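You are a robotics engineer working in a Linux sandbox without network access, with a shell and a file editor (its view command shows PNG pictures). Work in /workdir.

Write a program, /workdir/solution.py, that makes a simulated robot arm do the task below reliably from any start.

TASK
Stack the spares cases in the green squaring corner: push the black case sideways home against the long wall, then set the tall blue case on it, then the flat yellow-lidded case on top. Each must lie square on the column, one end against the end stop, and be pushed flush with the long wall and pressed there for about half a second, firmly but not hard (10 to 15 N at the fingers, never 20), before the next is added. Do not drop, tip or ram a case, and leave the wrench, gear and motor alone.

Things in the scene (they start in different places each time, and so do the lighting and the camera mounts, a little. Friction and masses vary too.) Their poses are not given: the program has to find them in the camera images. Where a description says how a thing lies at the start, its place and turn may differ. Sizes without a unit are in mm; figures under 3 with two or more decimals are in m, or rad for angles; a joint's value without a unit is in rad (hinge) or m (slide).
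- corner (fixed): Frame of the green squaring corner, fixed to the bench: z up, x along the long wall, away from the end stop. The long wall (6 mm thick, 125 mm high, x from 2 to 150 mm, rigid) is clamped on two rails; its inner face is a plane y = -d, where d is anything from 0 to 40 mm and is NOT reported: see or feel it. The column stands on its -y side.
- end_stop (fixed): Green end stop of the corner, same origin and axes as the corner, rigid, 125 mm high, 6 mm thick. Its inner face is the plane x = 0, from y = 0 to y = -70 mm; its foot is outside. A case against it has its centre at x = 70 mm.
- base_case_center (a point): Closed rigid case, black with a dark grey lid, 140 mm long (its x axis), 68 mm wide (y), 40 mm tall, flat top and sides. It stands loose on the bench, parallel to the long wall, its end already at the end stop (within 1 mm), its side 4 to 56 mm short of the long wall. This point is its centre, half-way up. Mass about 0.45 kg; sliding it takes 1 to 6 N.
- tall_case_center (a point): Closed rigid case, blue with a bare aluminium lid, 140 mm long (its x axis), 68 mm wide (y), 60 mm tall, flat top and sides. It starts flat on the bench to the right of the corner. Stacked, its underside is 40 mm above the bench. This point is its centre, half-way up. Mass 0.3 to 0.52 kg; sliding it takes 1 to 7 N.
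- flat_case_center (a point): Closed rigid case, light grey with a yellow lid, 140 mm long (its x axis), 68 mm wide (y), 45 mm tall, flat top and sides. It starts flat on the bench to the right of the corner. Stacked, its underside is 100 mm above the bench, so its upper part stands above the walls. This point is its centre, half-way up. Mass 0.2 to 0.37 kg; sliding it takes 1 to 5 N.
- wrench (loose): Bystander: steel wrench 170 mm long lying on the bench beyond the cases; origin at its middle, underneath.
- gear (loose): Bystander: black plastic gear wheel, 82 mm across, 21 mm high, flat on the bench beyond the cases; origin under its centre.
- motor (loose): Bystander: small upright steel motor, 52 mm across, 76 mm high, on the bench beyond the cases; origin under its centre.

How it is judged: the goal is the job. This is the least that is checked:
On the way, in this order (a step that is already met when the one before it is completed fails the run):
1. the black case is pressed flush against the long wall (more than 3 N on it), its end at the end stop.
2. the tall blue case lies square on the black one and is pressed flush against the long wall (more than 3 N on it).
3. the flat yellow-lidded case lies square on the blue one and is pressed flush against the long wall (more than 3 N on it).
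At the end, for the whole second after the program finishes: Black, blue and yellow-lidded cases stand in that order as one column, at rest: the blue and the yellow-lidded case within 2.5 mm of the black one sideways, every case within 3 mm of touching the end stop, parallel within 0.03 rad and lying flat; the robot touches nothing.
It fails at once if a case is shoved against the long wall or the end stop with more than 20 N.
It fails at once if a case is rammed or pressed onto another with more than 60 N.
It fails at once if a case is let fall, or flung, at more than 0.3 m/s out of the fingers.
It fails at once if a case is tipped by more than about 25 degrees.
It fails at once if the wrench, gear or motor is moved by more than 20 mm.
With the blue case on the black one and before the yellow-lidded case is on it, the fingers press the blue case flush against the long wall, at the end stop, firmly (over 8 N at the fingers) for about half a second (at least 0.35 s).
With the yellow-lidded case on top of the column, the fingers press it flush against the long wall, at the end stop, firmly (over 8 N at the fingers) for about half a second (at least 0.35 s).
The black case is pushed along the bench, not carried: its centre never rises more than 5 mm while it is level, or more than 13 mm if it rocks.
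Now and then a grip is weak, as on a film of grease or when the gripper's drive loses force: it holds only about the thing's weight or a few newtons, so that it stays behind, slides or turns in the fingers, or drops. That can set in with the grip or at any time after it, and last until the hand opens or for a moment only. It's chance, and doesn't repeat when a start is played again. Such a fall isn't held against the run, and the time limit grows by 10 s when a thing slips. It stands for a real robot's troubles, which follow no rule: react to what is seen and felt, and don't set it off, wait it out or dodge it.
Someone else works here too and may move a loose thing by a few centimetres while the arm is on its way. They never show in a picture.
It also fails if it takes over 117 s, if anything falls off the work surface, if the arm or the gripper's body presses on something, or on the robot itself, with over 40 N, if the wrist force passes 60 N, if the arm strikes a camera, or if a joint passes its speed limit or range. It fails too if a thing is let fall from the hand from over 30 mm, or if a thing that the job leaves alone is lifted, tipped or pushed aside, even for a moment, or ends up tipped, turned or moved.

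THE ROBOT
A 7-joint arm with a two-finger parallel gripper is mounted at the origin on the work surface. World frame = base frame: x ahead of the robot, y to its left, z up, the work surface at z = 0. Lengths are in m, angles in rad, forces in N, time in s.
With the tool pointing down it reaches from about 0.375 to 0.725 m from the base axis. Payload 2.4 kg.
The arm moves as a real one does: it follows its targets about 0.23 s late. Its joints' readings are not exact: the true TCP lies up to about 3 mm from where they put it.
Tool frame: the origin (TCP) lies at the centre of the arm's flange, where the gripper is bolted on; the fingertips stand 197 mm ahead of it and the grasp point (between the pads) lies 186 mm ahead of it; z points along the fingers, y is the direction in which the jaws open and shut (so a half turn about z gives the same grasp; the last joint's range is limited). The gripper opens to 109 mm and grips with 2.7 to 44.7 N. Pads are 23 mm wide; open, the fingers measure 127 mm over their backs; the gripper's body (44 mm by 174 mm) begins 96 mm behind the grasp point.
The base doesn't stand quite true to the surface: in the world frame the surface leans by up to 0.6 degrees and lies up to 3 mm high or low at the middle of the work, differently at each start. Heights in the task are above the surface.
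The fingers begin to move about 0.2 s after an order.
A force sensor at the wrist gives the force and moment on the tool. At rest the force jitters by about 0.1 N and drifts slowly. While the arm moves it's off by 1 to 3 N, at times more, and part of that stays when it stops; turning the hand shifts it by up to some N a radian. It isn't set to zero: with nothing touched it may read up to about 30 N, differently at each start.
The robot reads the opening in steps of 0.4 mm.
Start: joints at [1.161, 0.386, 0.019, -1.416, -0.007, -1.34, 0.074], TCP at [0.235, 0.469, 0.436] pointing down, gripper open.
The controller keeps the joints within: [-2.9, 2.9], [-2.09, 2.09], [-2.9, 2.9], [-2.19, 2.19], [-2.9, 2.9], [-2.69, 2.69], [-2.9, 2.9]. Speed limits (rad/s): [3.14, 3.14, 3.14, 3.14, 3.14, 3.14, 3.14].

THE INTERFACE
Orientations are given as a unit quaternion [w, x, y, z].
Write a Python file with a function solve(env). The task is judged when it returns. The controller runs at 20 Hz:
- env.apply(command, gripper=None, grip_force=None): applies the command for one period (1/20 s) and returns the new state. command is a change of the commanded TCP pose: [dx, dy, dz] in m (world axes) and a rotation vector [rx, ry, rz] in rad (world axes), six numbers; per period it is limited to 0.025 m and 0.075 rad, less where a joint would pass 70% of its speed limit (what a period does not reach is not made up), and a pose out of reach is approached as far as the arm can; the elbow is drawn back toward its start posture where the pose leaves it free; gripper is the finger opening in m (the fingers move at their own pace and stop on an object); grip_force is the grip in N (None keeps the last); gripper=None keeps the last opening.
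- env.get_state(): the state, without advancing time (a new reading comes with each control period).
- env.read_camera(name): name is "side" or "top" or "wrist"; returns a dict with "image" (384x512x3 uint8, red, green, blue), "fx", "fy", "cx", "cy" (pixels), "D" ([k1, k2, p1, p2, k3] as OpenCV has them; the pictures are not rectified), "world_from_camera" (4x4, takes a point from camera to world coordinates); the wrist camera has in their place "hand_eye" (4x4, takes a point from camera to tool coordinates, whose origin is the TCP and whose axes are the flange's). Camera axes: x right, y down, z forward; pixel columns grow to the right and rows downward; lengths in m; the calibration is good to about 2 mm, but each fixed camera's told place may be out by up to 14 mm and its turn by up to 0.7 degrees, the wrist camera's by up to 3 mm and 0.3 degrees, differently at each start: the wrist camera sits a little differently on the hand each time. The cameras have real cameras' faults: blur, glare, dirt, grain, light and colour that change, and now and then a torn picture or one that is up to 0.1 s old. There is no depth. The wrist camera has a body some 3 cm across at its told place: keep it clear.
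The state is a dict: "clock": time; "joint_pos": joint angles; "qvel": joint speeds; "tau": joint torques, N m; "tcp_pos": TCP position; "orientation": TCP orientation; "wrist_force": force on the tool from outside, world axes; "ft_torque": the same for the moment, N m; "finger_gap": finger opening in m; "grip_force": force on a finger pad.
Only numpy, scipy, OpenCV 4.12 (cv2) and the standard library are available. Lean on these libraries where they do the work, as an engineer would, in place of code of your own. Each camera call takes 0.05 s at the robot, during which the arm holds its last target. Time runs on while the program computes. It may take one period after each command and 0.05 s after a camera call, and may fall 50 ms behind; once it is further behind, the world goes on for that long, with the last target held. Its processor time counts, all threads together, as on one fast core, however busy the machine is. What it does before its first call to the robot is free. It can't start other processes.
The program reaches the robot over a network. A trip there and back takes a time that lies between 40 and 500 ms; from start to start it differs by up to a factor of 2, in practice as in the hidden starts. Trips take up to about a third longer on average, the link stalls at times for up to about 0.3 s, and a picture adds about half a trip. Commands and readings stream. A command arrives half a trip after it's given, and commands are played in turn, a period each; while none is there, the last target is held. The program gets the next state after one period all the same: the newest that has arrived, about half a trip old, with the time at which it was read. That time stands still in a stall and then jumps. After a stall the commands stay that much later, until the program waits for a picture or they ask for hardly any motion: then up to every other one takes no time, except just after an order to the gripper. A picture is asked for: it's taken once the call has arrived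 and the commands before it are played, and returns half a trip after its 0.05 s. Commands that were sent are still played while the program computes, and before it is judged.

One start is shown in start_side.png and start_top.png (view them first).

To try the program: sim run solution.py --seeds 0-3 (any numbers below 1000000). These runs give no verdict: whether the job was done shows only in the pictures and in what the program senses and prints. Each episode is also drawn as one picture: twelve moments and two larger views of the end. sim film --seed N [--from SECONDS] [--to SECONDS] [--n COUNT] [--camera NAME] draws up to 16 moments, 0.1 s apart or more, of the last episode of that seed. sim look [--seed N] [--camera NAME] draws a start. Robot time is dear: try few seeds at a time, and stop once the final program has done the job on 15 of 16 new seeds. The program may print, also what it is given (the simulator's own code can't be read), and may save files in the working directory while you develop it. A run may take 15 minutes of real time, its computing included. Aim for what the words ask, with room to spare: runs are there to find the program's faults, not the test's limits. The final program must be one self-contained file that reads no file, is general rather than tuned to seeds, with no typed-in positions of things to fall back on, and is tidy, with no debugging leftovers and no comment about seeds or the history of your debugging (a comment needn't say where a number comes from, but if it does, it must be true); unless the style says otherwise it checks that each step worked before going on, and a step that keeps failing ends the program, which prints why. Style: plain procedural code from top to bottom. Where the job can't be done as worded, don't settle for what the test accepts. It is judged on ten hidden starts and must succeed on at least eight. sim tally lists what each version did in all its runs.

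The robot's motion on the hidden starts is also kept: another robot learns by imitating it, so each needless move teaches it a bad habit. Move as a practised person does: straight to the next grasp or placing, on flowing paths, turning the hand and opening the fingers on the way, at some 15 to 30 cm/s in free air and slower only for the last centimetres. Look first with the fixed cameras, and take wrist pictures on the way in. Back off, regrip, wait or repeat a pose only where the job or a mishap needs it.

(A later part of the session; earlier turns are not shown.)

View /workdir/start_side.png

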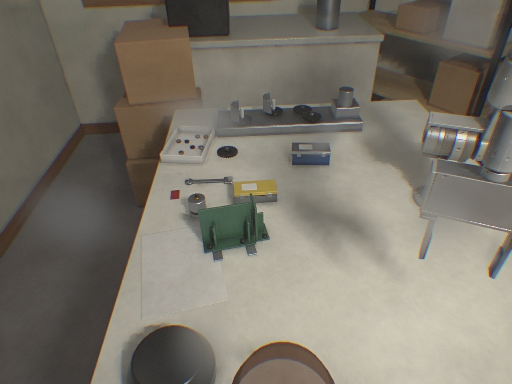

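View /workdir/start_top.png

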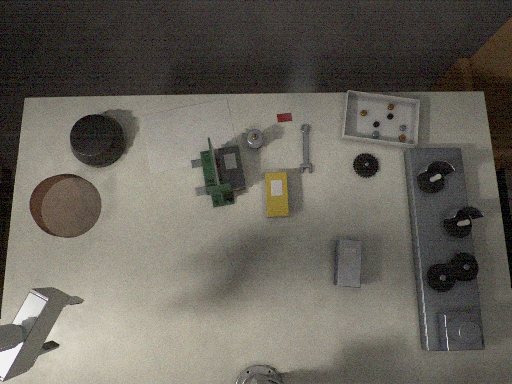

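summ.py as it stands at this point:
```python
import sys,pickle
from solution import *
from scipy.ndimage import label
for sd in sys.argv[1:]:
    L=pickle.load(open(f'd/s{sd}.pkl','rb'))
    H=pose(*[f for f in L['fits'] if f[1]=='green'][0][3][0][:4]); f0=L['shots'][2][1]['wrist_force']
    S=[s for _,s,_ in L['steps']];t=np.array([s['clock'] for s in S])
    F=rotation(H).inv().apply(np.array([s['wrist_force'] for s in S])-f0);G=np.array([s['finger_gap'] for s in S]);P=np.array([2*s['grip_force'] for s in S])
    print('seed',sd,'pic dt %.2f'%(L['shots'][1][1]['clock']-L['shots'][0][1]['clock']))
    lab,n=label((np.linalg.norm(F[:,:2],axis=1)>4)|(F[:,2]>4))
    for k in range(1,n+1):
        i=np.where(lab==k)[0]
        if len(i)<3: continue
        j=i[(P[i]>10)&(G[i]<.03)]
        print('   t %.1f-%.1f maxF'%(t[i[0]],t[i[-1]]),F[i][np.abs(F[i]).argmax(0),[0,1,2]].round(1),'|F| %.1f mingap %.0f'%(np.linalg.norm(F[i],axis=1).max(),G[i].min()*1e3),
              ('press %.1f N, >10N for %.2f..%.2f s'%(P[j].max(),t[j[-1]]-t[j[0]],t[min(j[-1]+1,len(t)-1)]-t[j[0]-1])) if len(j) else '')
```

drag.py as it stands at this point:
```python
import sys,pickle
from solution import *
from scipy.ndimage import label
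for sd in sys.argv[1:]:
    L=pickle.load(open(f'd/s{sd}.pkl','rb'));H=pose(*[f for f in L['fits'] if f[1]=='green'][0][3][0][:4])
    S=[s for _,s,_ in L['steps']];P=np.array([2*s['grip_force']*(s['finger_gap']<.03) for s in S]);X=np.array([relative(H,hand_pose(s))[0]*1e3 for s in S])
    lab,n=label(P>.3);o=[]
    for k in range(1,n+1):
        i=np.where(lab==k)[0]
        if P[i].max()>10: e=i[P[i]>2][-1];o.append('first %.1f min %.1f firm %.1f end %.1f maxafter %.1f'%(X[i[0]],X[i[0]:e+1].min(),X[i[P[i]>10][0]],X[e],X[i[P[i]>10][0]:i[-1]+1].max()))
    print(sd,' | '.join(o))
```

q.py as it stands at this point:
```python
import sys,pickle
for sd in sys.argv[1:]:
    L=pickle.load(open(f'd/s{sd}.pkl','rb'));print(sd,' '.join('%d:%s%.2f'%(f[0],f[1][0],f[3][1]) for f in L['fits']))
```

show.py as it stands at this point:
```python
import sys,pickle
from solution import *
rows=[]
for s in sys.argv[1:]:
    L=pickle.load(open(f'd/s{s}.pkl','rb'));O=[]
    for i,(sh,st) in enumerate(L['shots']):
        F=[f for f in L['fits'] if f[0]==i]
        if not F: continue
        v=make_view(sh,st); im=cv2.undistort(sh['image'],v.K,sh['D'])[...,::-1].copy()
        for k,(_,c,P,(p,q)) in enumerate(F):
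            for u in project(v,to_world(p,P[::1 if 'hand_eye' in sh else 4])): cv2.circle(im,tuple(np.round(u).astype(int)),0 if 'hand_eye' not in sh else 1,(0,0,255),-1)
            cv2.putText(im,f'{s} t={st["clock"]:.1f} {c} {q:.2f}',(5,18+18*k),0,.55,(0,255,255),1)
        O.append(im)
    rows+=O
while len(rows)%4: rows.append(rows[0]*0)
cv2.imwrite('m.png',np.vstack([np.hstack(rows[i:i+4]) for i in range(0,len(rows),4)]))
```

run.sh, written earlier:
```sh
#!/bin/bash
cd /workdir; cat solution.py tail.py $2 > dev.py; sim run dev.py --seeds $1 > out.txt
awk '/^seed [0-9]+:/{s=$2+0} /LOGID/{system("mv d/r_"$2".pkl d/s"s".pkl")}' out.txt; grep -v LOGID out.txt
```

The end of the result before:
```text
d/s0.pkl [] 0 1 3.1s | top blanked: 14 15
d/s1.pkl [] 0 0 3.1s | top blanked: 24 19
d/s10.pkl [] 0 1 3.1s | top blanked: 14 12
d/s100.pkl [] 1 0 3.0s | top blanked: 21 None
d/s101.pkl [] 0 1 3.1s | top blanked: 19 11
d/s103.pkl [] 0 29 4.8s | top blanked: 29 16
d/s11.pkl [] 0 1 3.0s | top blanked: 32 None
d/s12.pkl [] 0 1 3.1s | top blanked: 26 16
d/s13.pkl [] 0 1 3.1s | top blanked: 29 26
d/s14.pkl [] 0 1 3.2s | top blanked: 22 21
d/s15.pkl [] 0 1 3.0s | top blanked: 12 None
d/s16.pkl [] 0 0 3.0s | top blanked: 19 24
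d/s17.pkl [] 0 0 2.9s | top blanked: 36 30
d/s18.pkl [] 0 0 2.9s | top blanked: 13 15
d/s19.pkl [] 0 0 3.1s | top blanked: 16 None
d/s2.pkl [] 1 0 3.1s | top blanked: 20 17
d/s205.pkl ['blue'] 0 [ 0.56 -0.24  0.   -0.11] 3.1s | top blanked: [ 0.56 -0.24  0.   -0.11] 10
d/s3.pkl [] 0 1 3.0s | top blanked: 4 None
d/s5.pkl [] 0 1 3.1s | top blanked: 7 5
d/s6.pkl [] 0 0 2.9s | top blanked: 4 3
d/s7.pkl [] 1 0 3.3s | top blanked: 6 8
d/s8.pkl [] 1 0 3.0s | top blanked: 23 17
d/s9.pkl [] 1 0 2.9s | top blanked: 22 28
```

```bash
cd /workdir; for s in 205 301 369; do ./run.sh $s; done; python3 summ.py 205 301 369; python3 drag.py 205 301 369; python3 q.py 205 301 369; python3 show.py 205 301
```

View /workdir/m.png

```text
seed 205: ran (44.61 s, 3.31 s of it while the program computed)
  peaks (forces smoothed over 0.04 s; joint_speed as a share of its limit): {'wrist_N': 13.21, 'joint_speed': 0.29}; upsets: ['tall_case was moved 21 mm at 12.5 s']
  printed:
    Pressed the black case with 12.1 N: +2.1 mm sideways, +0.3 mm lengthways, -0.005 rad.
    Pressed the blue case with 12.0 N: +0.1 mm sideways, -4.3 mm lengthways, -0.010 rad.
    Pressed the yellow case with 12.0 N: +0.3 mm sideways, +0.3 mm lengthways, +0.001 rad.
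    The three cases are stacked in the corner.
seed 205 drawn, picture: /workdir/pics/film_54_205.png
1 run
seed 301: ran (50.69 s, 2.42 s of it while the program computed)
  peaks (forces smoothed over 0.04 s; joint_speed as a share of its limit): {'wrist_N': 14.39, 'joint_speed': 0.22}; upsets: ['tall_case was moved 23 mm at 4.0 s']
  printed:
    Pressed the black case with 12.3 N: +2.2 mm sideways, +0.1 mm lengthways, +0.000 rad.
    The fingers have no hold on the blue case; looking for it again.
    Pressed the blue case with 12.0 N: +0.1 mm sideways, -1.1 mm lengthways, +0.000 rad.
    Pressed the yellow case with 12.0 N: +0.1 mm sideways, +0.9 mm lengthways, +0.004 rad.
    The three cases are stacked in the corner.
seed 301 drawn, picture: /workdir/pics/film_55_301.png
1 run
seed 369: ran (43.56 s, 1.88 s of it while the program computed)
  peaks (forces smoothed over 0.04 s; joint_speed as a share of its limit): {'wrist_N': 12.61, 'joint_speed': 0.26}; upsets: ['tall_case was moved 23 mm at 11.6 s']
  printed:
    Pressed the black case with 12.2 N: +0.8 mm sideways, +0.1 mm lengthways, +0.007 rad.
    Pressed the blue case with 12.0 N: -0.2 mm sideways, -1.2 mm lengthways, +0.005 rad.
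    Pressed the yellow case with 12.0 N: -0.5 mm sideways, +0.0 mm lengthways, +0.003 rad.
    The three cases are stacked in the corner.
seed 369 drawn, picture: /workdir/pics/film_56_369.png
1 run
seed 205 pic dt 0.31
   t 9.6-11.3 maxF [  1.4 -12.6   3.5] |F| 12.7 mingap 8 press 12.1 N, >10N for 0.53..1.08 s
   t 21.8-23.4 maxF [ 5.4 -2.1 12.4] |F| 12.5 mingap 68 
   t 26.6-28.4 maxF [ -2.4 -12.9   4.9] |F| 13.2 mingap 10 press 12.1 N, >10N for 0.56..1.16 s
   t 37.0-38.1 maxF [ 5.6 -0.7  6.7] |F| 7.6 mingap 68 
   t 41.1-42.7 maxF [ -2.4 -12.8   3.9] |F| 13.0 mingap 10 press 12.0 N, >10N for 0.55..1.07 s
seed 301 pic dt 0.46
   t 8.9-11.0 maxF [  3.5 -12.4   4.4] |F| 13.1 mingap 11 press 12.3 N, >10N for 0.63..1.30 s
   t 21.2-21.3 maxF [-0.5  0.2  4.4] |F| 4.4 mingap 68 
   t 25.0-26.4 maxF [ 6.5  0.5 -3.7] |F| 7.3 mingap 68 
   t 26.5-27.2 maxF [ 1.4  1.2 14.6] |F| 14.6 mingap 68 
   t 30.4-32.3 maxF [  2.7 -12.   -2.5] |F| 12.0 mingap 13 press 12.0 N, >10N for 0.48..1.25 s
   t 37.1-37.5 maxF [-1.1  1.5  8.4] |F| 8.5 mingap 68 
   t 41.8-43.7 maxF [ 7.2  1.  14.6] |F| 14.6 mingap 68 
   t 46.8-48.7 maxF [  3.5 -12.1  -1.5] |F| 12.1 mingap 14 press 12.0 N, >10N for 0.56..1.24 s
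seed 369 pic dt 0.27
   t 8.7-10.4 maxF [  1.7 -12.    4.5] |F| 12.2 mingap 12 press 12.2 N, >10N for 0.51..1.06 s
   t 15.1-15.3 maxF [-0.8  0.4  5.5] |F| 5.6 mingap 68 
   t 19.9-21.4 maxF [ 5.8 -1.3 12.4] |F| 12.5 mingap 68 
   t 24.7-26.4 maxF [  2.5 -12.4   5.8] |F| 12.5 mingap 12 press 12.1 N, >10N for 0.47..1.07 s
   t 31.1-31.2 maxF [-0.9  0.5  4.3] |F| 4.4 mingap 68 
   t 35.5-37.1 maxF [ 5.8  0.8 12.1] |F| 12.5 mingap 68 
   t 40.0-41.7 maxF [  2.8 -12.1   3.8] |F| 12.2 mingap 14 press 12.0 N, >10N for 0.49..1.08 s
205 first 1.4 min -3.1 firm -0.0 end -3.1 maxafter 0.0 | first 0.5 min -0.3 firm -0.2 end -0.3 maxafter -0.2 | first 0.6 min -0.3 firm -0.2 end -0.3 maxafter -0.2
301 first 0.5 min -2.0 firm -1.1 end -2.0 maxafter -1.0 | first -1.0 min -3.0 firm -2.0 end -3.0 maxafter -2.0 | first -1.3 min -2.6 firm -1.9 end -2.6 maxafter -1.9
369 first 1.6 min -1.6 firm -1.5 end -1.5 maxafter -1.5 | first 0.1 min -0.6 firm -0.6 end -0.5 maxafter -0.5 | first -0.0 min -1.8 firm -1.0 end -1.8 maxafter -1.0
205 1:d0.59 1:y0.80 3:m0.61 4:d0.62 4:g0.59 5:d0.82 6:m0.45 7:m0.39 7:m0.37 8:m0.50 8:m0.27 9:y0.82 10:y0.70 11:y0.82
301 1:d0.44 1:m0.64 1:y0.72 2:d0.56 2:g0.71 3:d0.79 4:m0.61 5:m0.30 5:m0.67 6:m0.43 6:m0.42 7:m0.54 7:m0.39 8:y0.89 9:y0.77 10:y0.84
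369 1:d0.56 1:m0.59 1:y0.68 2:d0.62 2:g0.59 3:d0.67 4:m0.51 5:m0.42 5:m0.39 6:m0.78 7:y0.87 8:y0.70 9:y0.77
```

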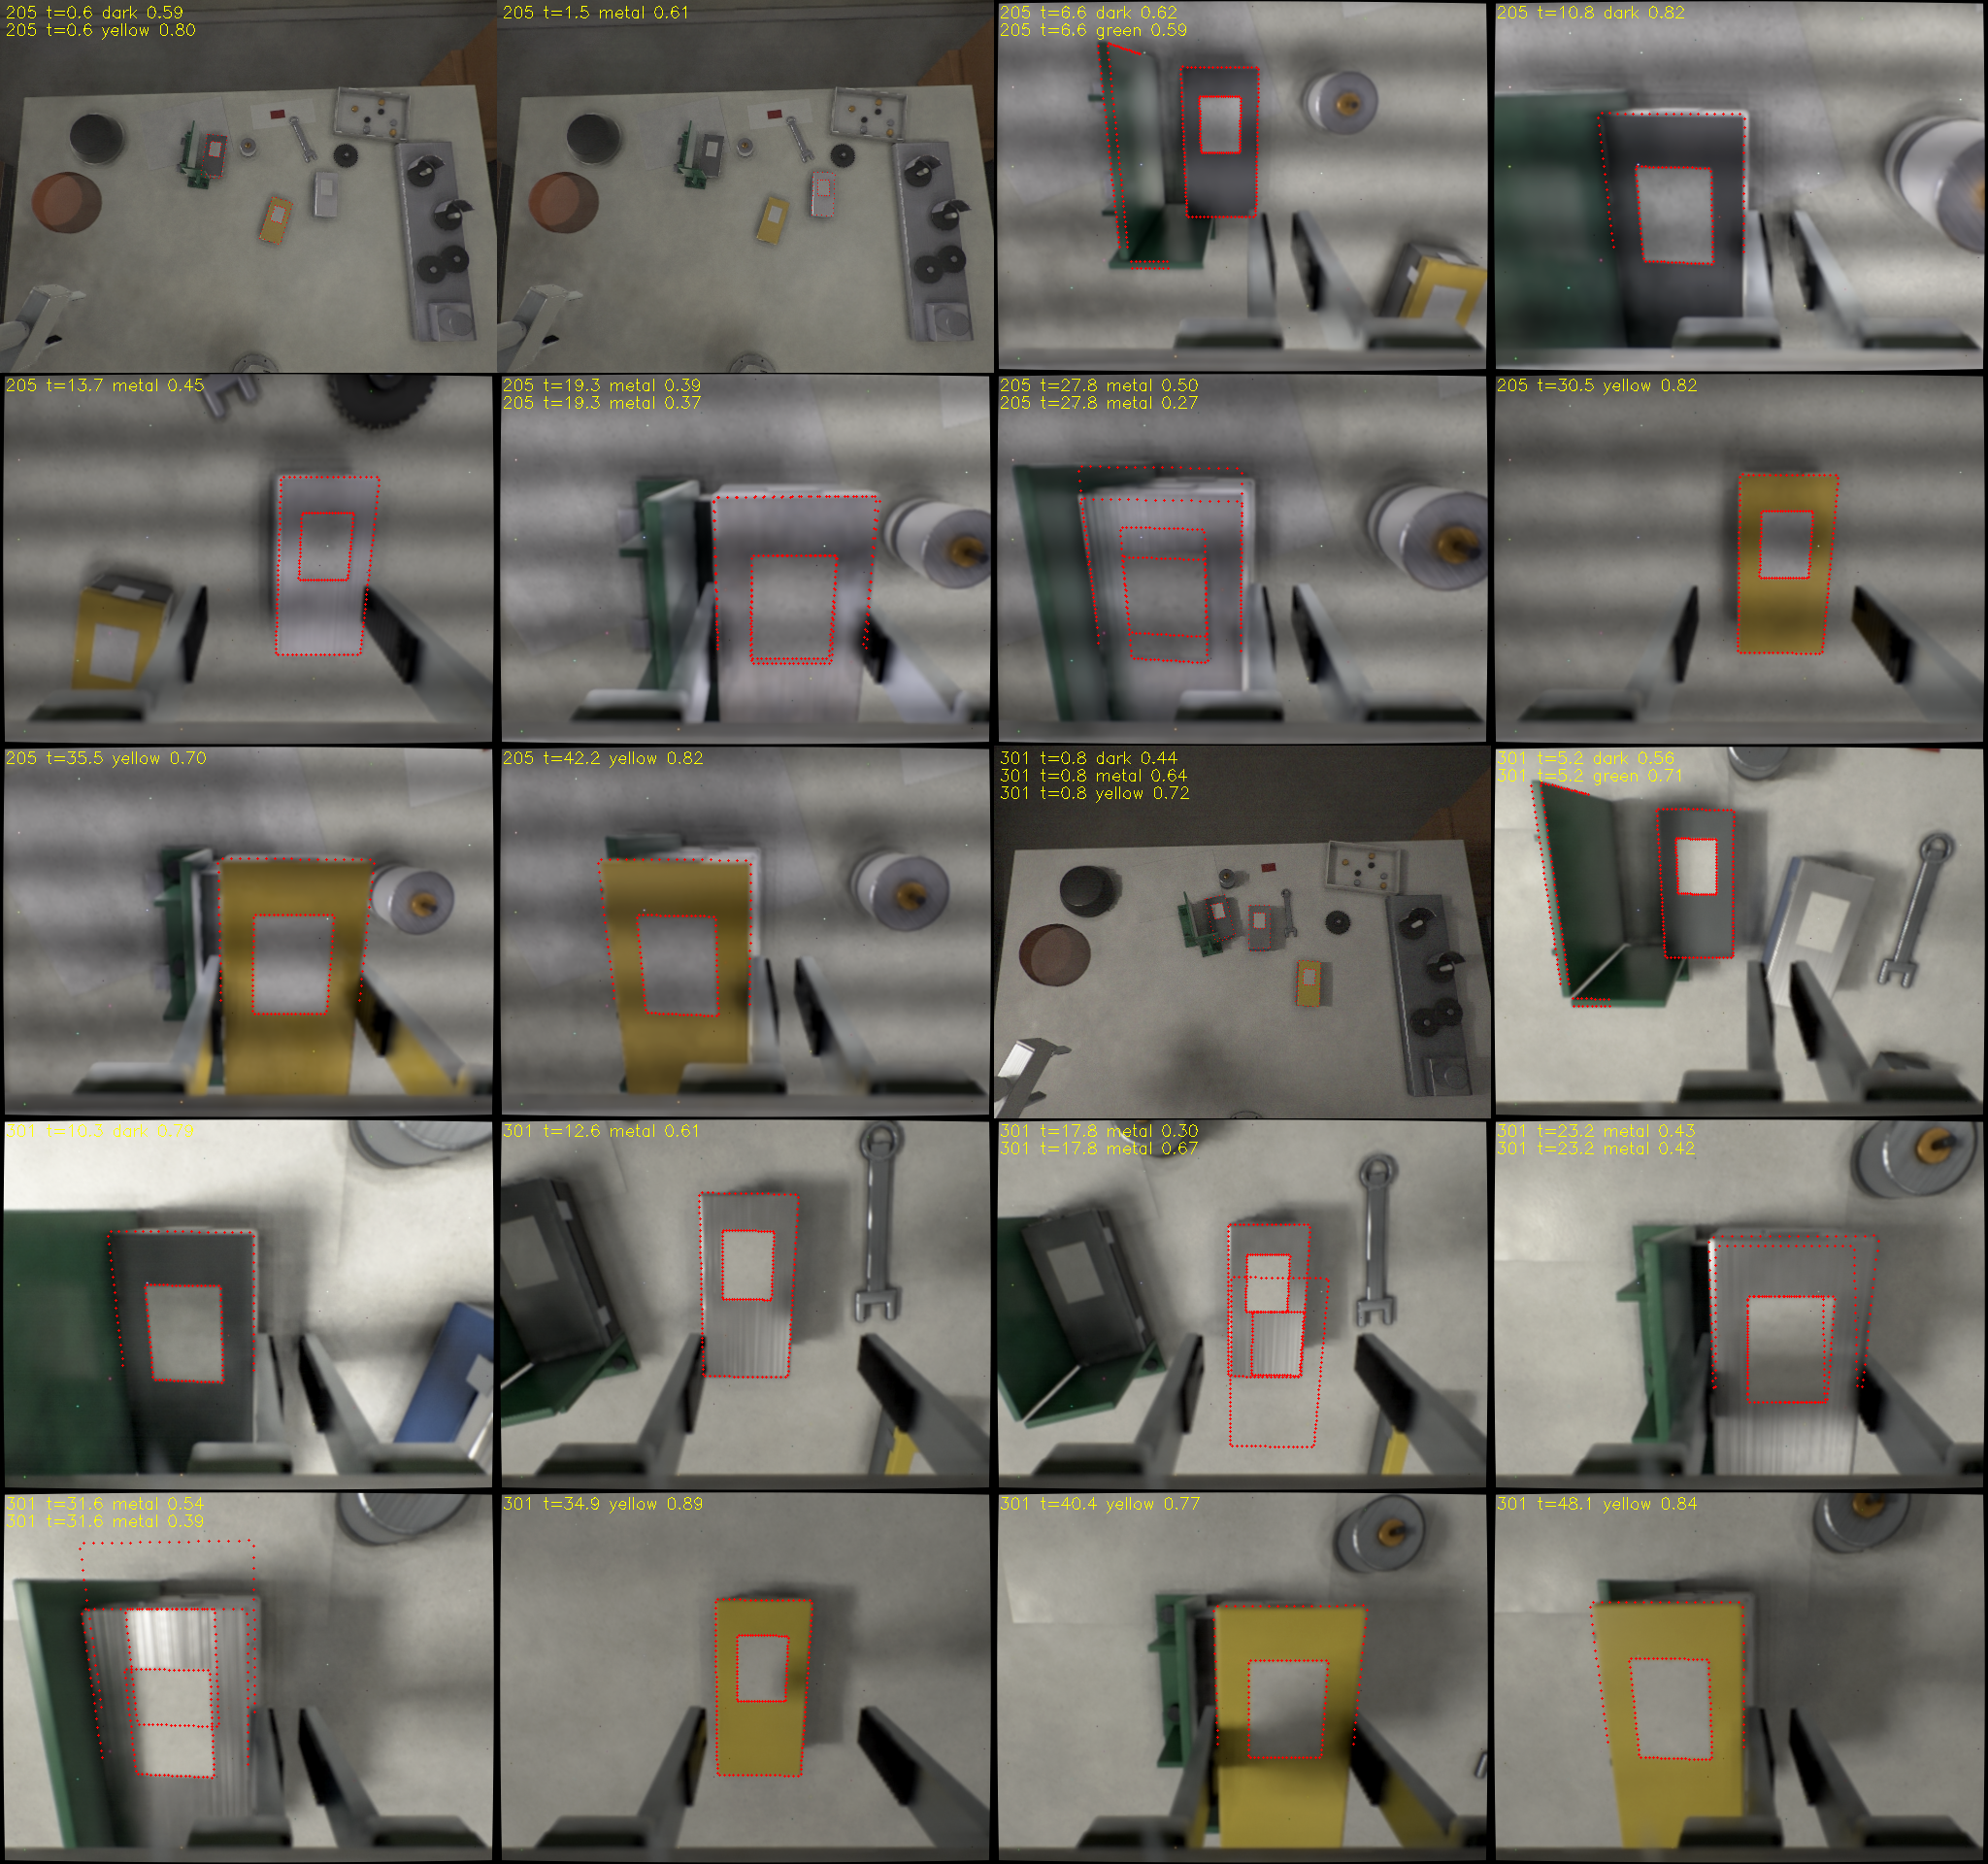

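```bash
cd /workdir; awk 'length>120{print FILENAME": "FNR}' solution.py; md5sum solution.py; sim run solution.py --seeds 500-507 | tee f1.txt
```

```text
bd314c2ac6f21abce8e6d36c77e4bc52  solution.py
seed 500: ran (44.2 s, 1.78 s of it while the program computed)
  peaks (forces smoothed over 0.04 s; joint_speed as a share of its limit): {'wrist_N': 15.88, 'joint_speed': 0.19}; upsets: ['tall_case was moved 22 mm at 11.4 s']
  printed:
    Pressed the black case with 12.2 N: -0.3 mm sideways, -0.3 mm lengthways, -0.010 rad.
    Pressed the blue case with 11.9 N: -0.4 mm sideways, -2.0 mm lengthways, -0.009 rad.
    Pressed the yellow case with 12.0 N: -0.9 mm sideways, -0.9 mm lengthways, -0.013 rad.
    The three cases are stacked in the corner.
seed 501: ran (43.1 s, 1.87 s of it while the program computed)
  peaks (forces smoothed over 0.04 s; joint_speed as a share of its limit): {'wrist_N': 14.2, 'joint_speed': 0.26}
  printed:
    Pressed the black case with 12.3 N: +1.4 mm sideways, +0.0 mm lengthways, +0.004 rad.
    Pressed the blue case with 11.9 N: -0.2 mm sideways, +0.8 mm lengthways, +0.010 rad.
    Pressed the yellow case with 11.8 N: -0.5 mm sideways, +1.0 mm lengthways, +0.003 rad.
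    The three cases are stacked in the corner.
seed 502: ran (41.56 s, 1.65 s of it while the program computed)
  peaks (forces smoothed over 0.04 s; joint_speed as a share of its limit): {'wrist_N': 12.66, 'joint_speed': 0.33}; upsets: ['tall_case was moved 20 mm at 3.6 s']
  printed:
    Pressed the black case with 12.0 N: +0.9 mm sideways, +0.8 mm lengthways, +0.002 rad.
    Pressed the blue case with 12.0 N: +0.3 mm sideways, +0.1 mm lengthways, -0.010 rad.
    Pressed the yellow case with 11.5 N: +0.7 mm sideways, +0.9 mm lengthways, +0.006 rad.
    The three cases are stacked in the corner.
seed 503: ran (43.24 s, 1.72 s of it while the program computed)
  peaks (forces smoothed over 0.04 s; joint_speed as a share of its limit): {'wrist_N': 13.25, 'joint_speed': 0.21}
  printed:
    Pressed the black case with 12.2 N: +0.4 mm sideways, -0.2 mm lengthways, +0.001 rad.
    Pressed the blue case with 12.0 N: -0.0 mm sideways, -2.0 mm lengthways, -0.002 rad.
    Pressed the yellow case with 12.0 N: -0.1 mm sideways, -0.1 mm lengthways, +0.001 rad.
    The three cases are stacked in the corner.
seed 504: ran (43.63 s, 1.48 s of it while the program computed)
  peaks (forces smoothed over 0.04 s; joint_speed as a share of its limit): {'wrist_N': 16.14, 'joint_speed': 0.19}
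  printed:
    Pressed the black case with 12.6 N: +3.6 mm sideways, -0.5 mm lengthways, -0.003 rad.
    Pressed the blue case with 11.9 N: +0.0 mm sideways, -2.1 mm lengthways, -0.002 rad.
    Pressed the yellow case with 12.0 N: +0.1 mm sideways, -1.6 mm lengthways, +0.006 rad.
    The three cases are stacked in the corner.
seed 505: ran (47.83 s, 2.08 s of it while the program computed)
  peaks (forces smoothed over 0.04 s; joint_speed as a share of its limit): {'wrist_N': 15.0, 'joint_speed': 0.19}
  printed:
    Pressed the black case with 12.3 N: -1.2 mm sideways, +0.3 mm lengthways, -0.004 rad.
    Pressed the blue case with 12.1 N: -0.3 mm sideways, -1.3 mm lengthways, +0.008 rad.
    The fingers have no hold on the yellow case; looking for it again.
    Pressed the yellow case with 11.9 N: -0.7 mm sideways, -0.0 mm lengthways, +0.004 rad.
    The three cases are stacked in the corner.
seed 506: ran (46.33 s, 2.65 s of it while the program computed)
  peaks (forces smoothed over 0.04 s; joint_speed as a share of its limit): {'wrist_N': 13.28, 'joint_speed': 0.16}; upsets: ['tall_case was moved 34 mm at 5.7 s']
  printed:
    Pressed the black case with 12.2 N: +2.6 mm sideways, -0.9 mm lengthways, +0.002 rad.
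    Pressed the blue case with 12.0 N: -0.4 mm sideways, -1.9 mm lengthways, -0.004 rad.
    Pressed the yellow case with 12.0 N: -1.0 mm sideways, -0.1 mm lengthways, +0.002 rad.
    The three cases are stacked in the corner.
seed 507: ran (41.41 s, 1.84 s of it while the program computed)
  peaks (forces smoothed over 0.04 s; joint_speed as a share of its limit): {'wrist_N': 17.22, 'joint_speed': 0.3}
  printed:
    Pressed the black case with 12.3 N: +0.7 mm sideways, -0.2 mm lengthways, -0.002 rad.
    Pressed the blue case with 12.3 N: -0.2 mm sideways, -1.3 mm lengthways, +0.003 rad.
    Pressed the yellow case with 12.5 N: -0.4 mm sideways, +0.4 mm lengthways, +0.004 rad.
    The three cases are stacked in the corner.
seed 500 drawn, picture: /workdir/pics/film_64_500.png
seed 501 drawn, picture: /workdir/pics/film_64_501.png
seed 502 drawn, picture: /workdir/pics/film_64_502.png
seed 503 drawn, picture: /workdir/pics/film_64_503.png
seed 504 drawn, picture: /workdir/pics/film_64_504.png
seed 505 drawn, picture: /workdir/pics/film_64_505.png
seed 506 drawn, picture: /workdir/pics/film_64_506.png
seed 507 drawn, picture: /workdir/pics/film_64_507.png
8 run
```

```bash
cd /workdir; sim run solution.py --seeds 508-515 | tee f2.txt; python3 - <<'E'
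import cv2,numpy as np,glob
O=[]
for s in range(500,516):
    im=cv2.imread(glob.glob(f'pics/film_*_{s}.png')[0])[675:]
    t=np.hstack([im[70:400,90:350],im[70:400,760:1060]]).copy();cv2.putText(t,str(s),(5,18),0,.6,(0,0,255),2);O.append(t)
cv2.imwrite('m.png',np.vstack([np.hstack(O[i:i+4]) for i in range(0,16,4)]))
E
```

View /workdir/m.png

```text
seed 508: ran (49.28 s, 3.99 s of it while the program computed)
  peaks (forces smoothed over 0.04 s; joint_speed as a share of its limit): {'wrist_N': 18.18, 'joint_speed': 0.21}; upsets: ['tall_case was moved 34 mm at 13.6 s']
  printed:
    Pressed the black case with 12.4 N: -0.6 mm sideways, +0.2 mm lengthways, +0.004 rad.
    Pressed the blue case with 11.9 N: +0.1 mm sideways, -1.2 mm lengthways, -0.002 rad.
    The fingers have no hold on the yellow case; looking for it again.
    Pressed the yellow case with 11.9 N: +0.2 mm sideways, -0.2 mm lengthways, +0.002 rad.
    The three cases are stacked in the corner.
seed 509: ran (43.52 s, 1.71 s of it while the program computed)
  peaks (forces smoothed over 0.04 s; joint_speed as a share of its limit): {'wrist_N': 13.16, 'joint_speed': 0.2}
  printed:
    Pressed the black case with 12.1 N: +4.6 mm sideways, +0.2 mm lengthways, -0.003 rad.
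    Pressed the blue case with 11.8 N: +0.4 mm sideways, +0.3 mm lengthways, -0.006 rad.
    Pressed the yellow case with 11.5 N: +0.8 mm sideways, +1.8 mm lengthways, -0.000 rad.
    The three cases are stacked in the corner.
seed 510: ran (42.61 s, 1.58 s of it while the program computed)
  peaks (forces smoothed over 0.04 s; joint_speed as a share of its limit): {'wrist_N': 13.39, 'joint_speed': 0.2}
  printed:
    Pressed the black case with 12.2 N: -1.3 mm sideways, -1.0 mm lengthways, -0.007 rad.
    Pressed the blue case with 11.9 N: +0.1 mm sideways, -3.0 mm lengthways, +0.003 rad.
    Pressed the yellow case with 11.9 N: +0.1 mm sideways, -1.3 mm lengthways, -0.004 rad.
    The three cases are stacked in the corner.
seed 511: ran (50.14 s, 2.16 s of it while the program computed)
  peaks (forces smoothed over 0.04 s; joint_speed as a share of its limit): {'wrist_N': 14.77, 'joint_speed': 0.27}
  printed:
    Pressed the black case with 12.5 N: +3.2 mm sideways, +0.3 mm lengthways, -0.000 rad.
    Pressed the blue case with 11.0 N: +0.4 mm sideways, -0.5 mm lengthways, -0.003 rad.
    The fingers have no hold on the yellow case; looking for it again.
    Pressed the yellow case with 10.3 N: +0.9 mm sideways, +0.9 mm lengthways, +0.000 rad.
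    The three cases are stacked in the corner.
seed 512: ran (43.83 s, 1.62 s of it while the program computed)
  peaks (forces smoothed over 0.04 s; joint_speed as a share of its limit): {'wrist_N': 13.08, 'joint_speed': 0.17}
  printed:
    Pressed the black case with 11.9 N: +0.8 mm sideways, +1.0 mm lengthways, -0.003 rad.
    Pressed the blue case with 11.9 N: -0.3 mm sideways, -0.8 mm lengthways, -0.007 rad.
    Pressed the yellow case with 11.9 N: -0.7 mm sideways, +1.6 mm lengthways, -0.007 rad.
    The three cases are stacked in the corner.
seed 513: ran (44.44 s, 2.04 s of it while the program computed)
  peaks (forces smoothed over 0.04 s; joint_speed as a share of its limit): {'wrist_N': 13.43, 'joint_speed': 0.32}; upsets: ['tall_case was moved 31 mm at 11.2 s']
  printed:
    Pressed the black case with 12.1 N: +3.5 mm sideways, -0.0 mm lengthways, -0.003 rad.
    Pressed the blue case with 12.0 N: +0.0 mm sideways, -2.1 mm lengthways, +0.006 rad.
    Pressed the yellow case with 11.9 N: +0.2 mm sideways, -0.9 mm lengthways, -0.007 rad.
    The three cases are stacked in the corner.
seed 514: stopped at 63.23 s: the force at the wrist passed 60 N (63.23 s, 2.25 s of it while the program computed)
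  peaks (forces smoothed over 0.04 s; joint_speed as a share of its limit): {'wrist_N': 61.33, 'joint_speed': 0.58}
  printed:
    Pressed the black case with 12.0 N: +1.5 mm sideways, -0.3 mm lengthways, -0.005 rad.
    Pressed the blue case with 12.0 N: -0.2 mm sideways, +10.6 mm lengthways, -0.005 rad.
    Pressed the blue case with 12.9 N: +0.0 mm sideways, -1.1 mm lengthways, -0.009 rad.
    Pressed the yellow case with 12.4 N: -0.3 mm sideways, +8.8 mm lengthways, -0.003 rad.
seed 515: ran (44.41 s, 1.99 s of it while the program computed)
  peaks (forces smoothed over 0.04 s; joint_speed as a share of its limit): {'wrist_N': 15.84, 'joint_speed': 0.16}
  printed:
    Pressed the black case with 11.9 N: +0.4 mm sideways, -0.8 mm lengthways, -0.002 rad.
    Pressed the blue case with 12.2 N: +0.3 mm sideways, -1.7 mm lengthways, -0.002 rad.
    Pressed the yellow case with 12.0 N: +0.7 mm sideways, -0.5 mm lengthways, -0.003 rad.
    The three cases are stacked in the corner.
seed 508 drawn, picture: /workdir/pics/film_72_508.png
seed 509 drawn, picture: /workdir/pics/film_72_509.png
seed 510 drawn, picture: /workdir/pics/film_72_510.png
seed 511 drawn, picture: /workdir/pics/film_72_511.png
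seed 512 drawn, picture: /workdir/pics/film_72_512.png
seed 513 drawn, picture: /workdir/pics/film_72_513.png
seed 514 drawn, picture: /workdir/pics/film_72_514.png
seed 515 drawn, picture: /workdir/pics/film_72_515.png
8 run
```

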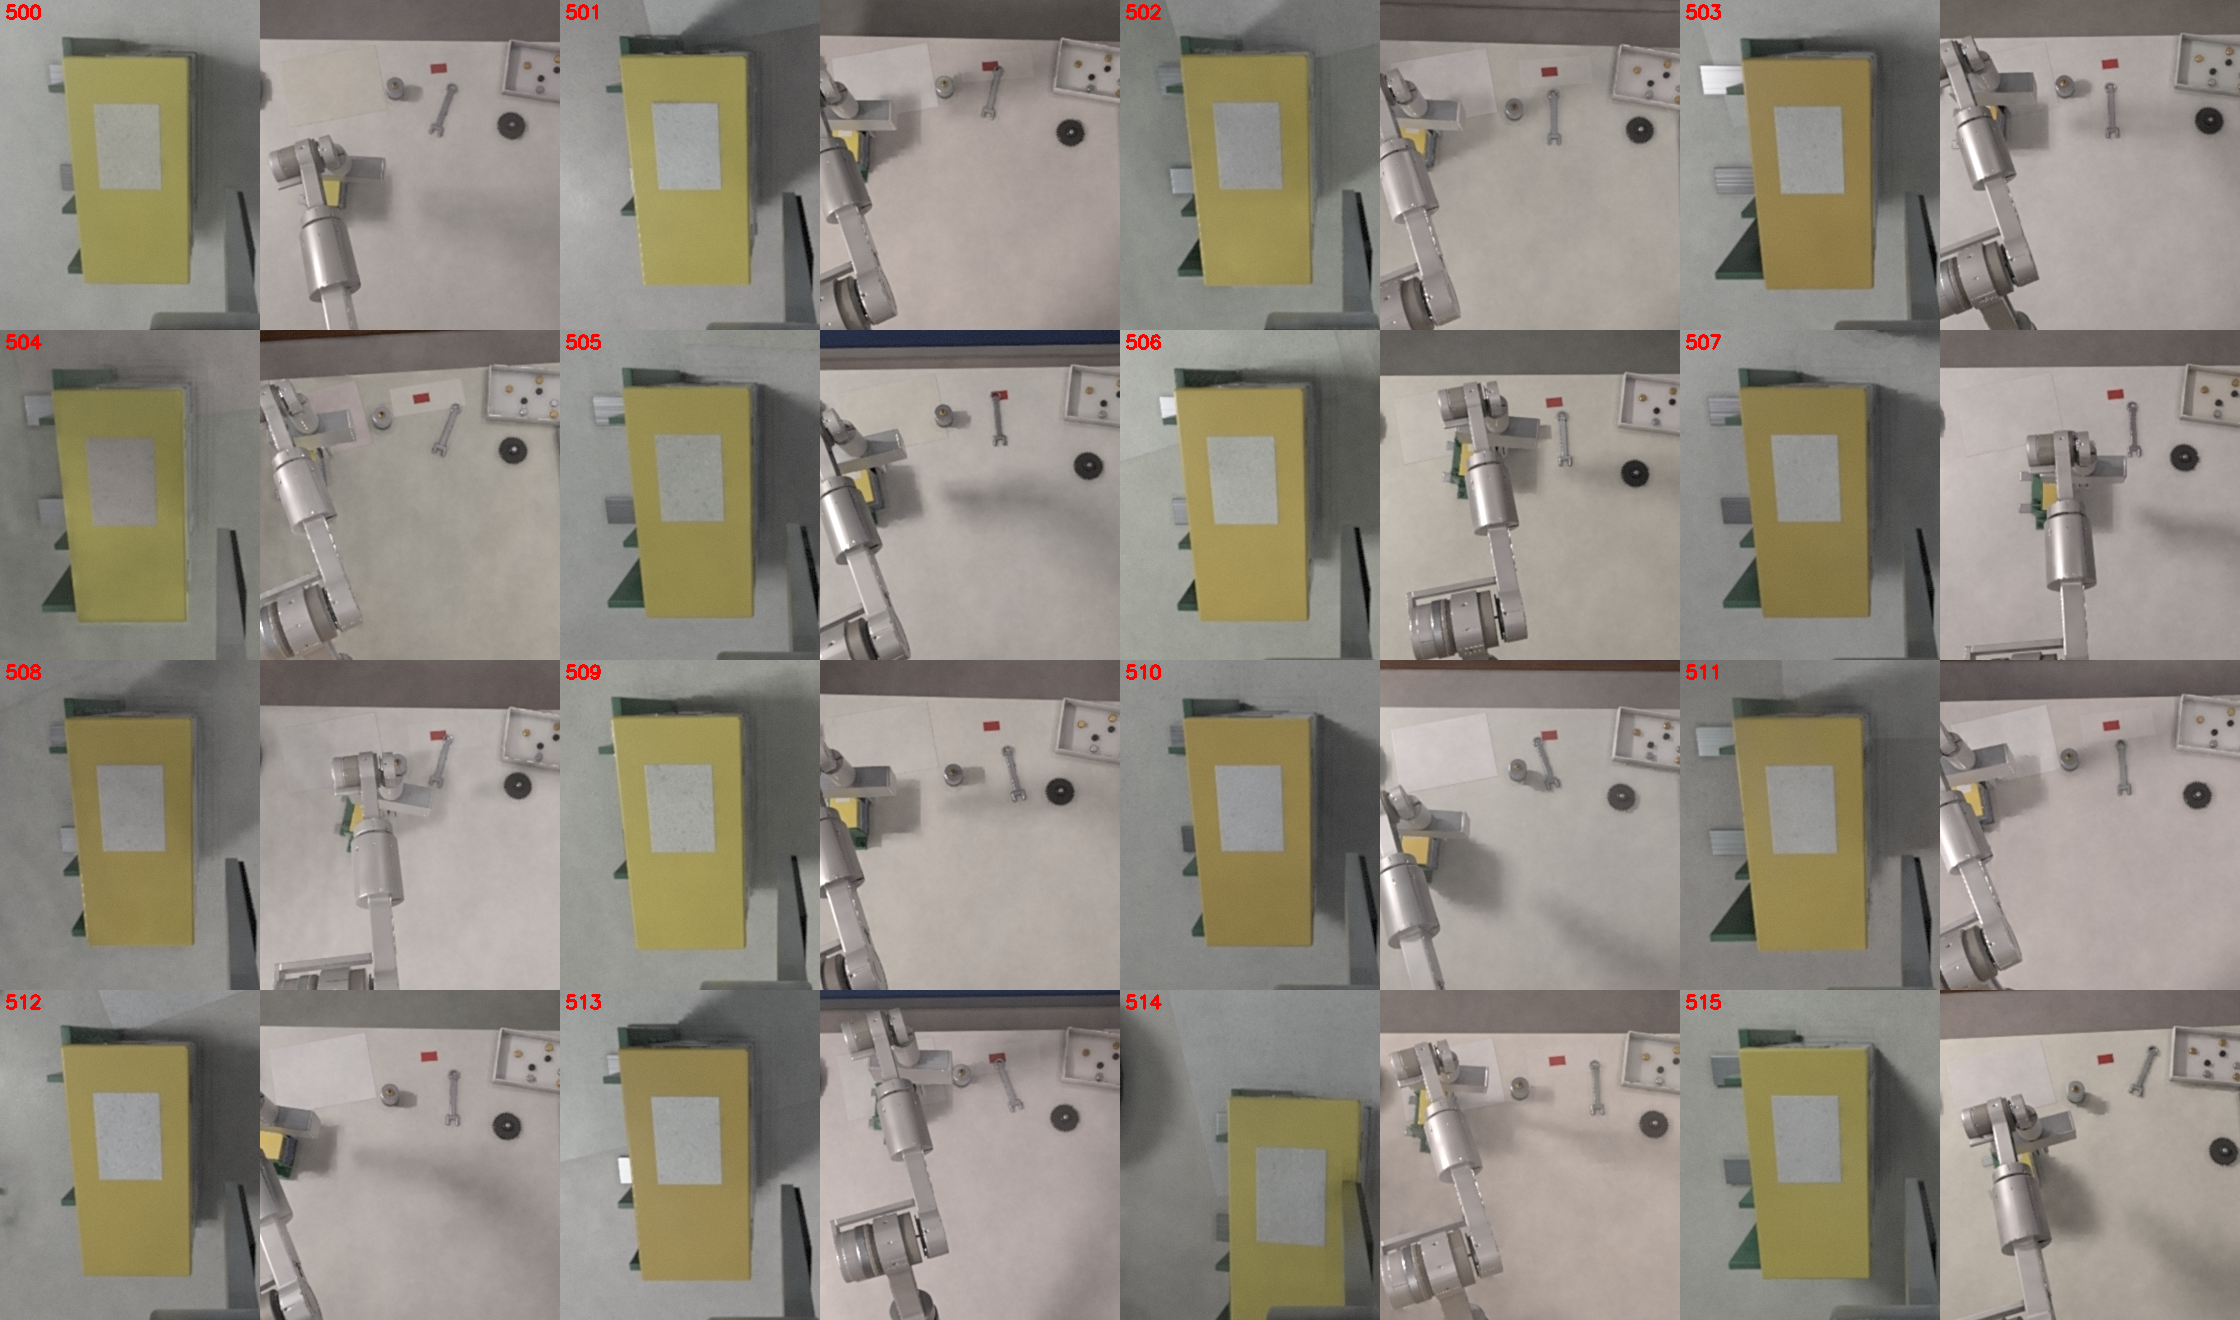

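```bash
cd /workdir; sim film --seed 514 --from 16 --to 28 --n 8 --camera wrist > o.txt; cp $(awk '{print $2}' o.txt) a.png; sim film --seed 514 --from 45 --to 63.2 --n 16 --camera wrist > o.txt; cp $(awk '{print $2}' o.txt) b.png; python3 -c "
import cv2,numpy as np
cv2.imwrite('m.png',np.vstack([cv2.imread('a.png'),cv2.imread('b.png')]))"
```

View /workdir/m.png

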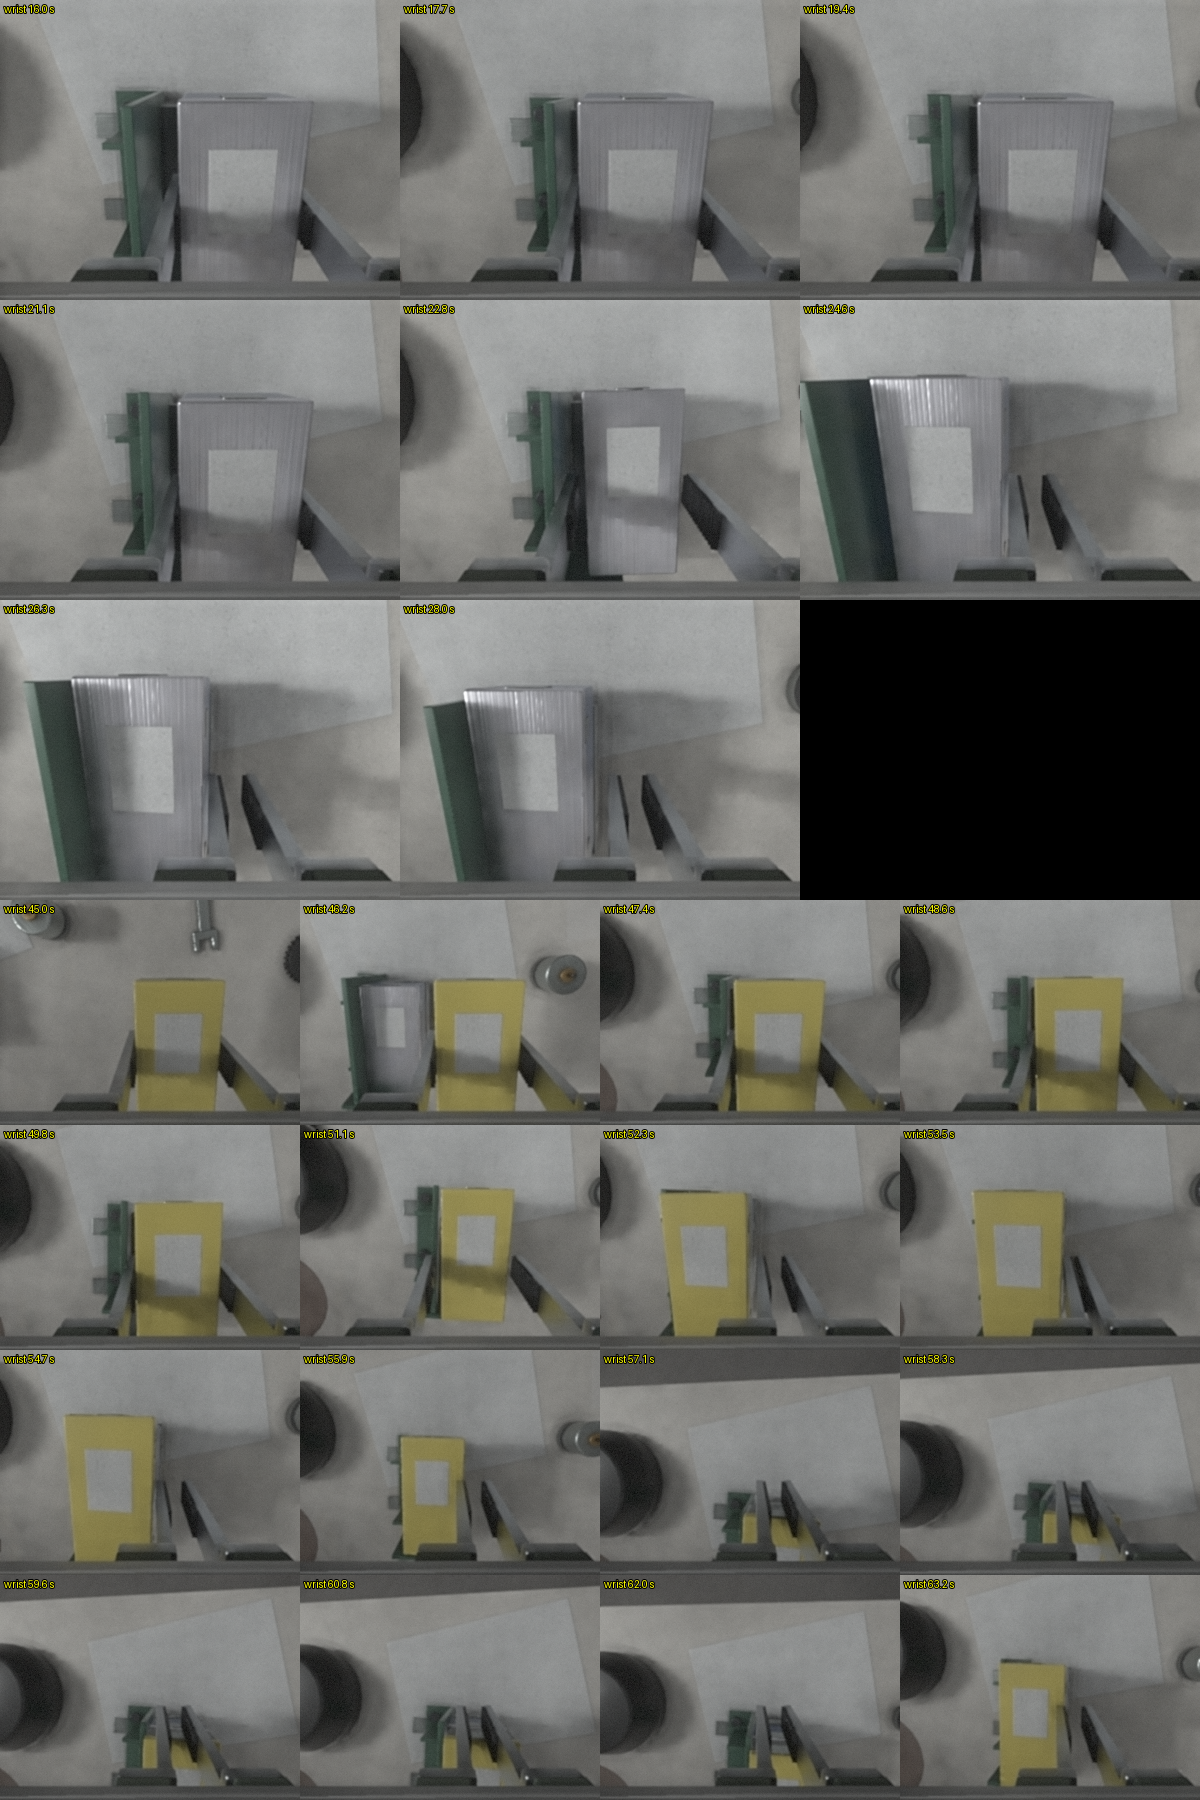

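```bash
cd /workdir && md5sum solution.py && sim tally | tail -40; grep -nE "open\(|pickle|seed|imwrite|np\.save|np\.load" solution.py; grep -nE "^(import|from) " solution.py; grep -n -A14 "514" f2.txt | head -50
```

```text
bd314c2ac6f21abce8e6d36c77e4bc52  solution.py
versions 1-6: 17 runs
version 7, dev.py: 4 runs, on seeds 9-12; peak wrist force 28 N, highest fall 0 mm, largest shift of a thing to be left alone 0 mm
version 8, dev.py: 4 runs, on seeds 13-16; peak wrist force 62 N, highest fall 95 mm, largest shift of a thing to be left alone 0 mm
version 9, dev.py: 2 runs, on seeds 13-14; peak wrist force 13 N, highest fall 15 mm, largest shift of a thing to be left alone 0 mm
version 10, dev.py: 1 runs, on seeds 0; peak wrist force 14 N, highest fall 0 mm, largest shift of a thing to be left alone 0 mm
version 11, dev.py: 2 runs, on seeds 17-18; peak wrist force 17 N, highest fall 0 mm, largest shift of a thing to be left alone 0 mm
version 12, dev.py: 1 runs, on seeds 19; peak wrist force 17 N, highest fall 0 mm, largest shift of a thing to be left alone 0 mm
version 13, solution.py: 8 runs, on seeds 100-107; peak wrist force 34 N, highest fall 25 mm, largest shift of a thing to be left alone 80 mm
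version 14, dev.py: 2 runs, on seeds 100-101; peak wrist force 15 N, highest fall 0 mm, largest shift of a thing to be left alone 0 mm
version 15, dev.py: 4 runs, on seeds 19,100,103,205; peak wrist force 13 N, highest fall 0 mm, largest shift of a thing to be left alone 0 mm
version 16, solution.py: 8 runs, on seeds 200-207; peak wrist force 21 N, highest fall 0 mm, largest shift of a thing to be left alone 0 mm
version 17, dev.py: 3 runs, on seeds 205,301,369; peak wrist force 14 N, highest fall 0 mm, largest shift of a thing to be left alone 0 mm
version 18, solution.py as it stands: 16 runs, on seeds 500-515; peak wrist force 61 N, highest fall 14 mm, largest shift of a thing to be left alone 0 mm
7:from types import SimpleNamespace
9:import cv2
10:import numpy as np
11:from scipy.interpolate import interp1d
12:from scipy.optimize import least_squares
13:from scipy.spatial.transform import Rotation
45:seed 514: stopped at 63.23 s: the force at the wrist passed 60 N (63.23 s, 2.25 s of it while the program computed)
46-  peaks (forces smoothed over 0.04 s; joint_speed as a share of its limit): {'wrist_N': 61.33, 'joint_speed': 0.58}
47-  printed:
48-    Pressed the black case with 12.0 N: +1.5 mm sideways, -0.3 mm lengthways, -0.005 rad.
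49-    Pressed the blue case with 12.0 N: -0.2 mm sideways, +10.6 mm lengthways, -0.005 rad.
50-    Pressed the blue case with 12.9 N: +0.0 mm sideways, -1.1 mm lengthways, -0.009 rad.
51-    Pressed the yellow case with 12.4 N: -0.3 mm sideways, +8.8 mm lengthways, -0.003 rad.
52-seed 515: ran (44.41 s, 1.99 s of it while the program computed)
53-  peaks (forces smoothed over 0.04 s; joint_speed as a share of its limit): {'wrist_N': 15.84, 'joint_speed': 0.16}
54-  printed:
55-    Pressed the black case with 11.9 N: +0.4 mm sideways, -0.8 mm lengthways, -0.002 rad.
56-    Pressed the blue case with 12.2 N: +0.3 mm sideways, -1.7 mm lengthways, -0.002 rad.
57-    Pressed the yellow case with 12.0 N: +0.7 mm sideways, -0.5 mm lengthways, -0.003 rad.
58-    The three cases are stacked in the corner.
59-seed 508 drawn, picture: /workdir/pics/film_72_508.png
--
65:seed 514 drawn, picture: /workdir/pics/film_72_514.png
66-seed 515 drawn, picture: /workdir/pics/film_72_515.png
67-8 run
```

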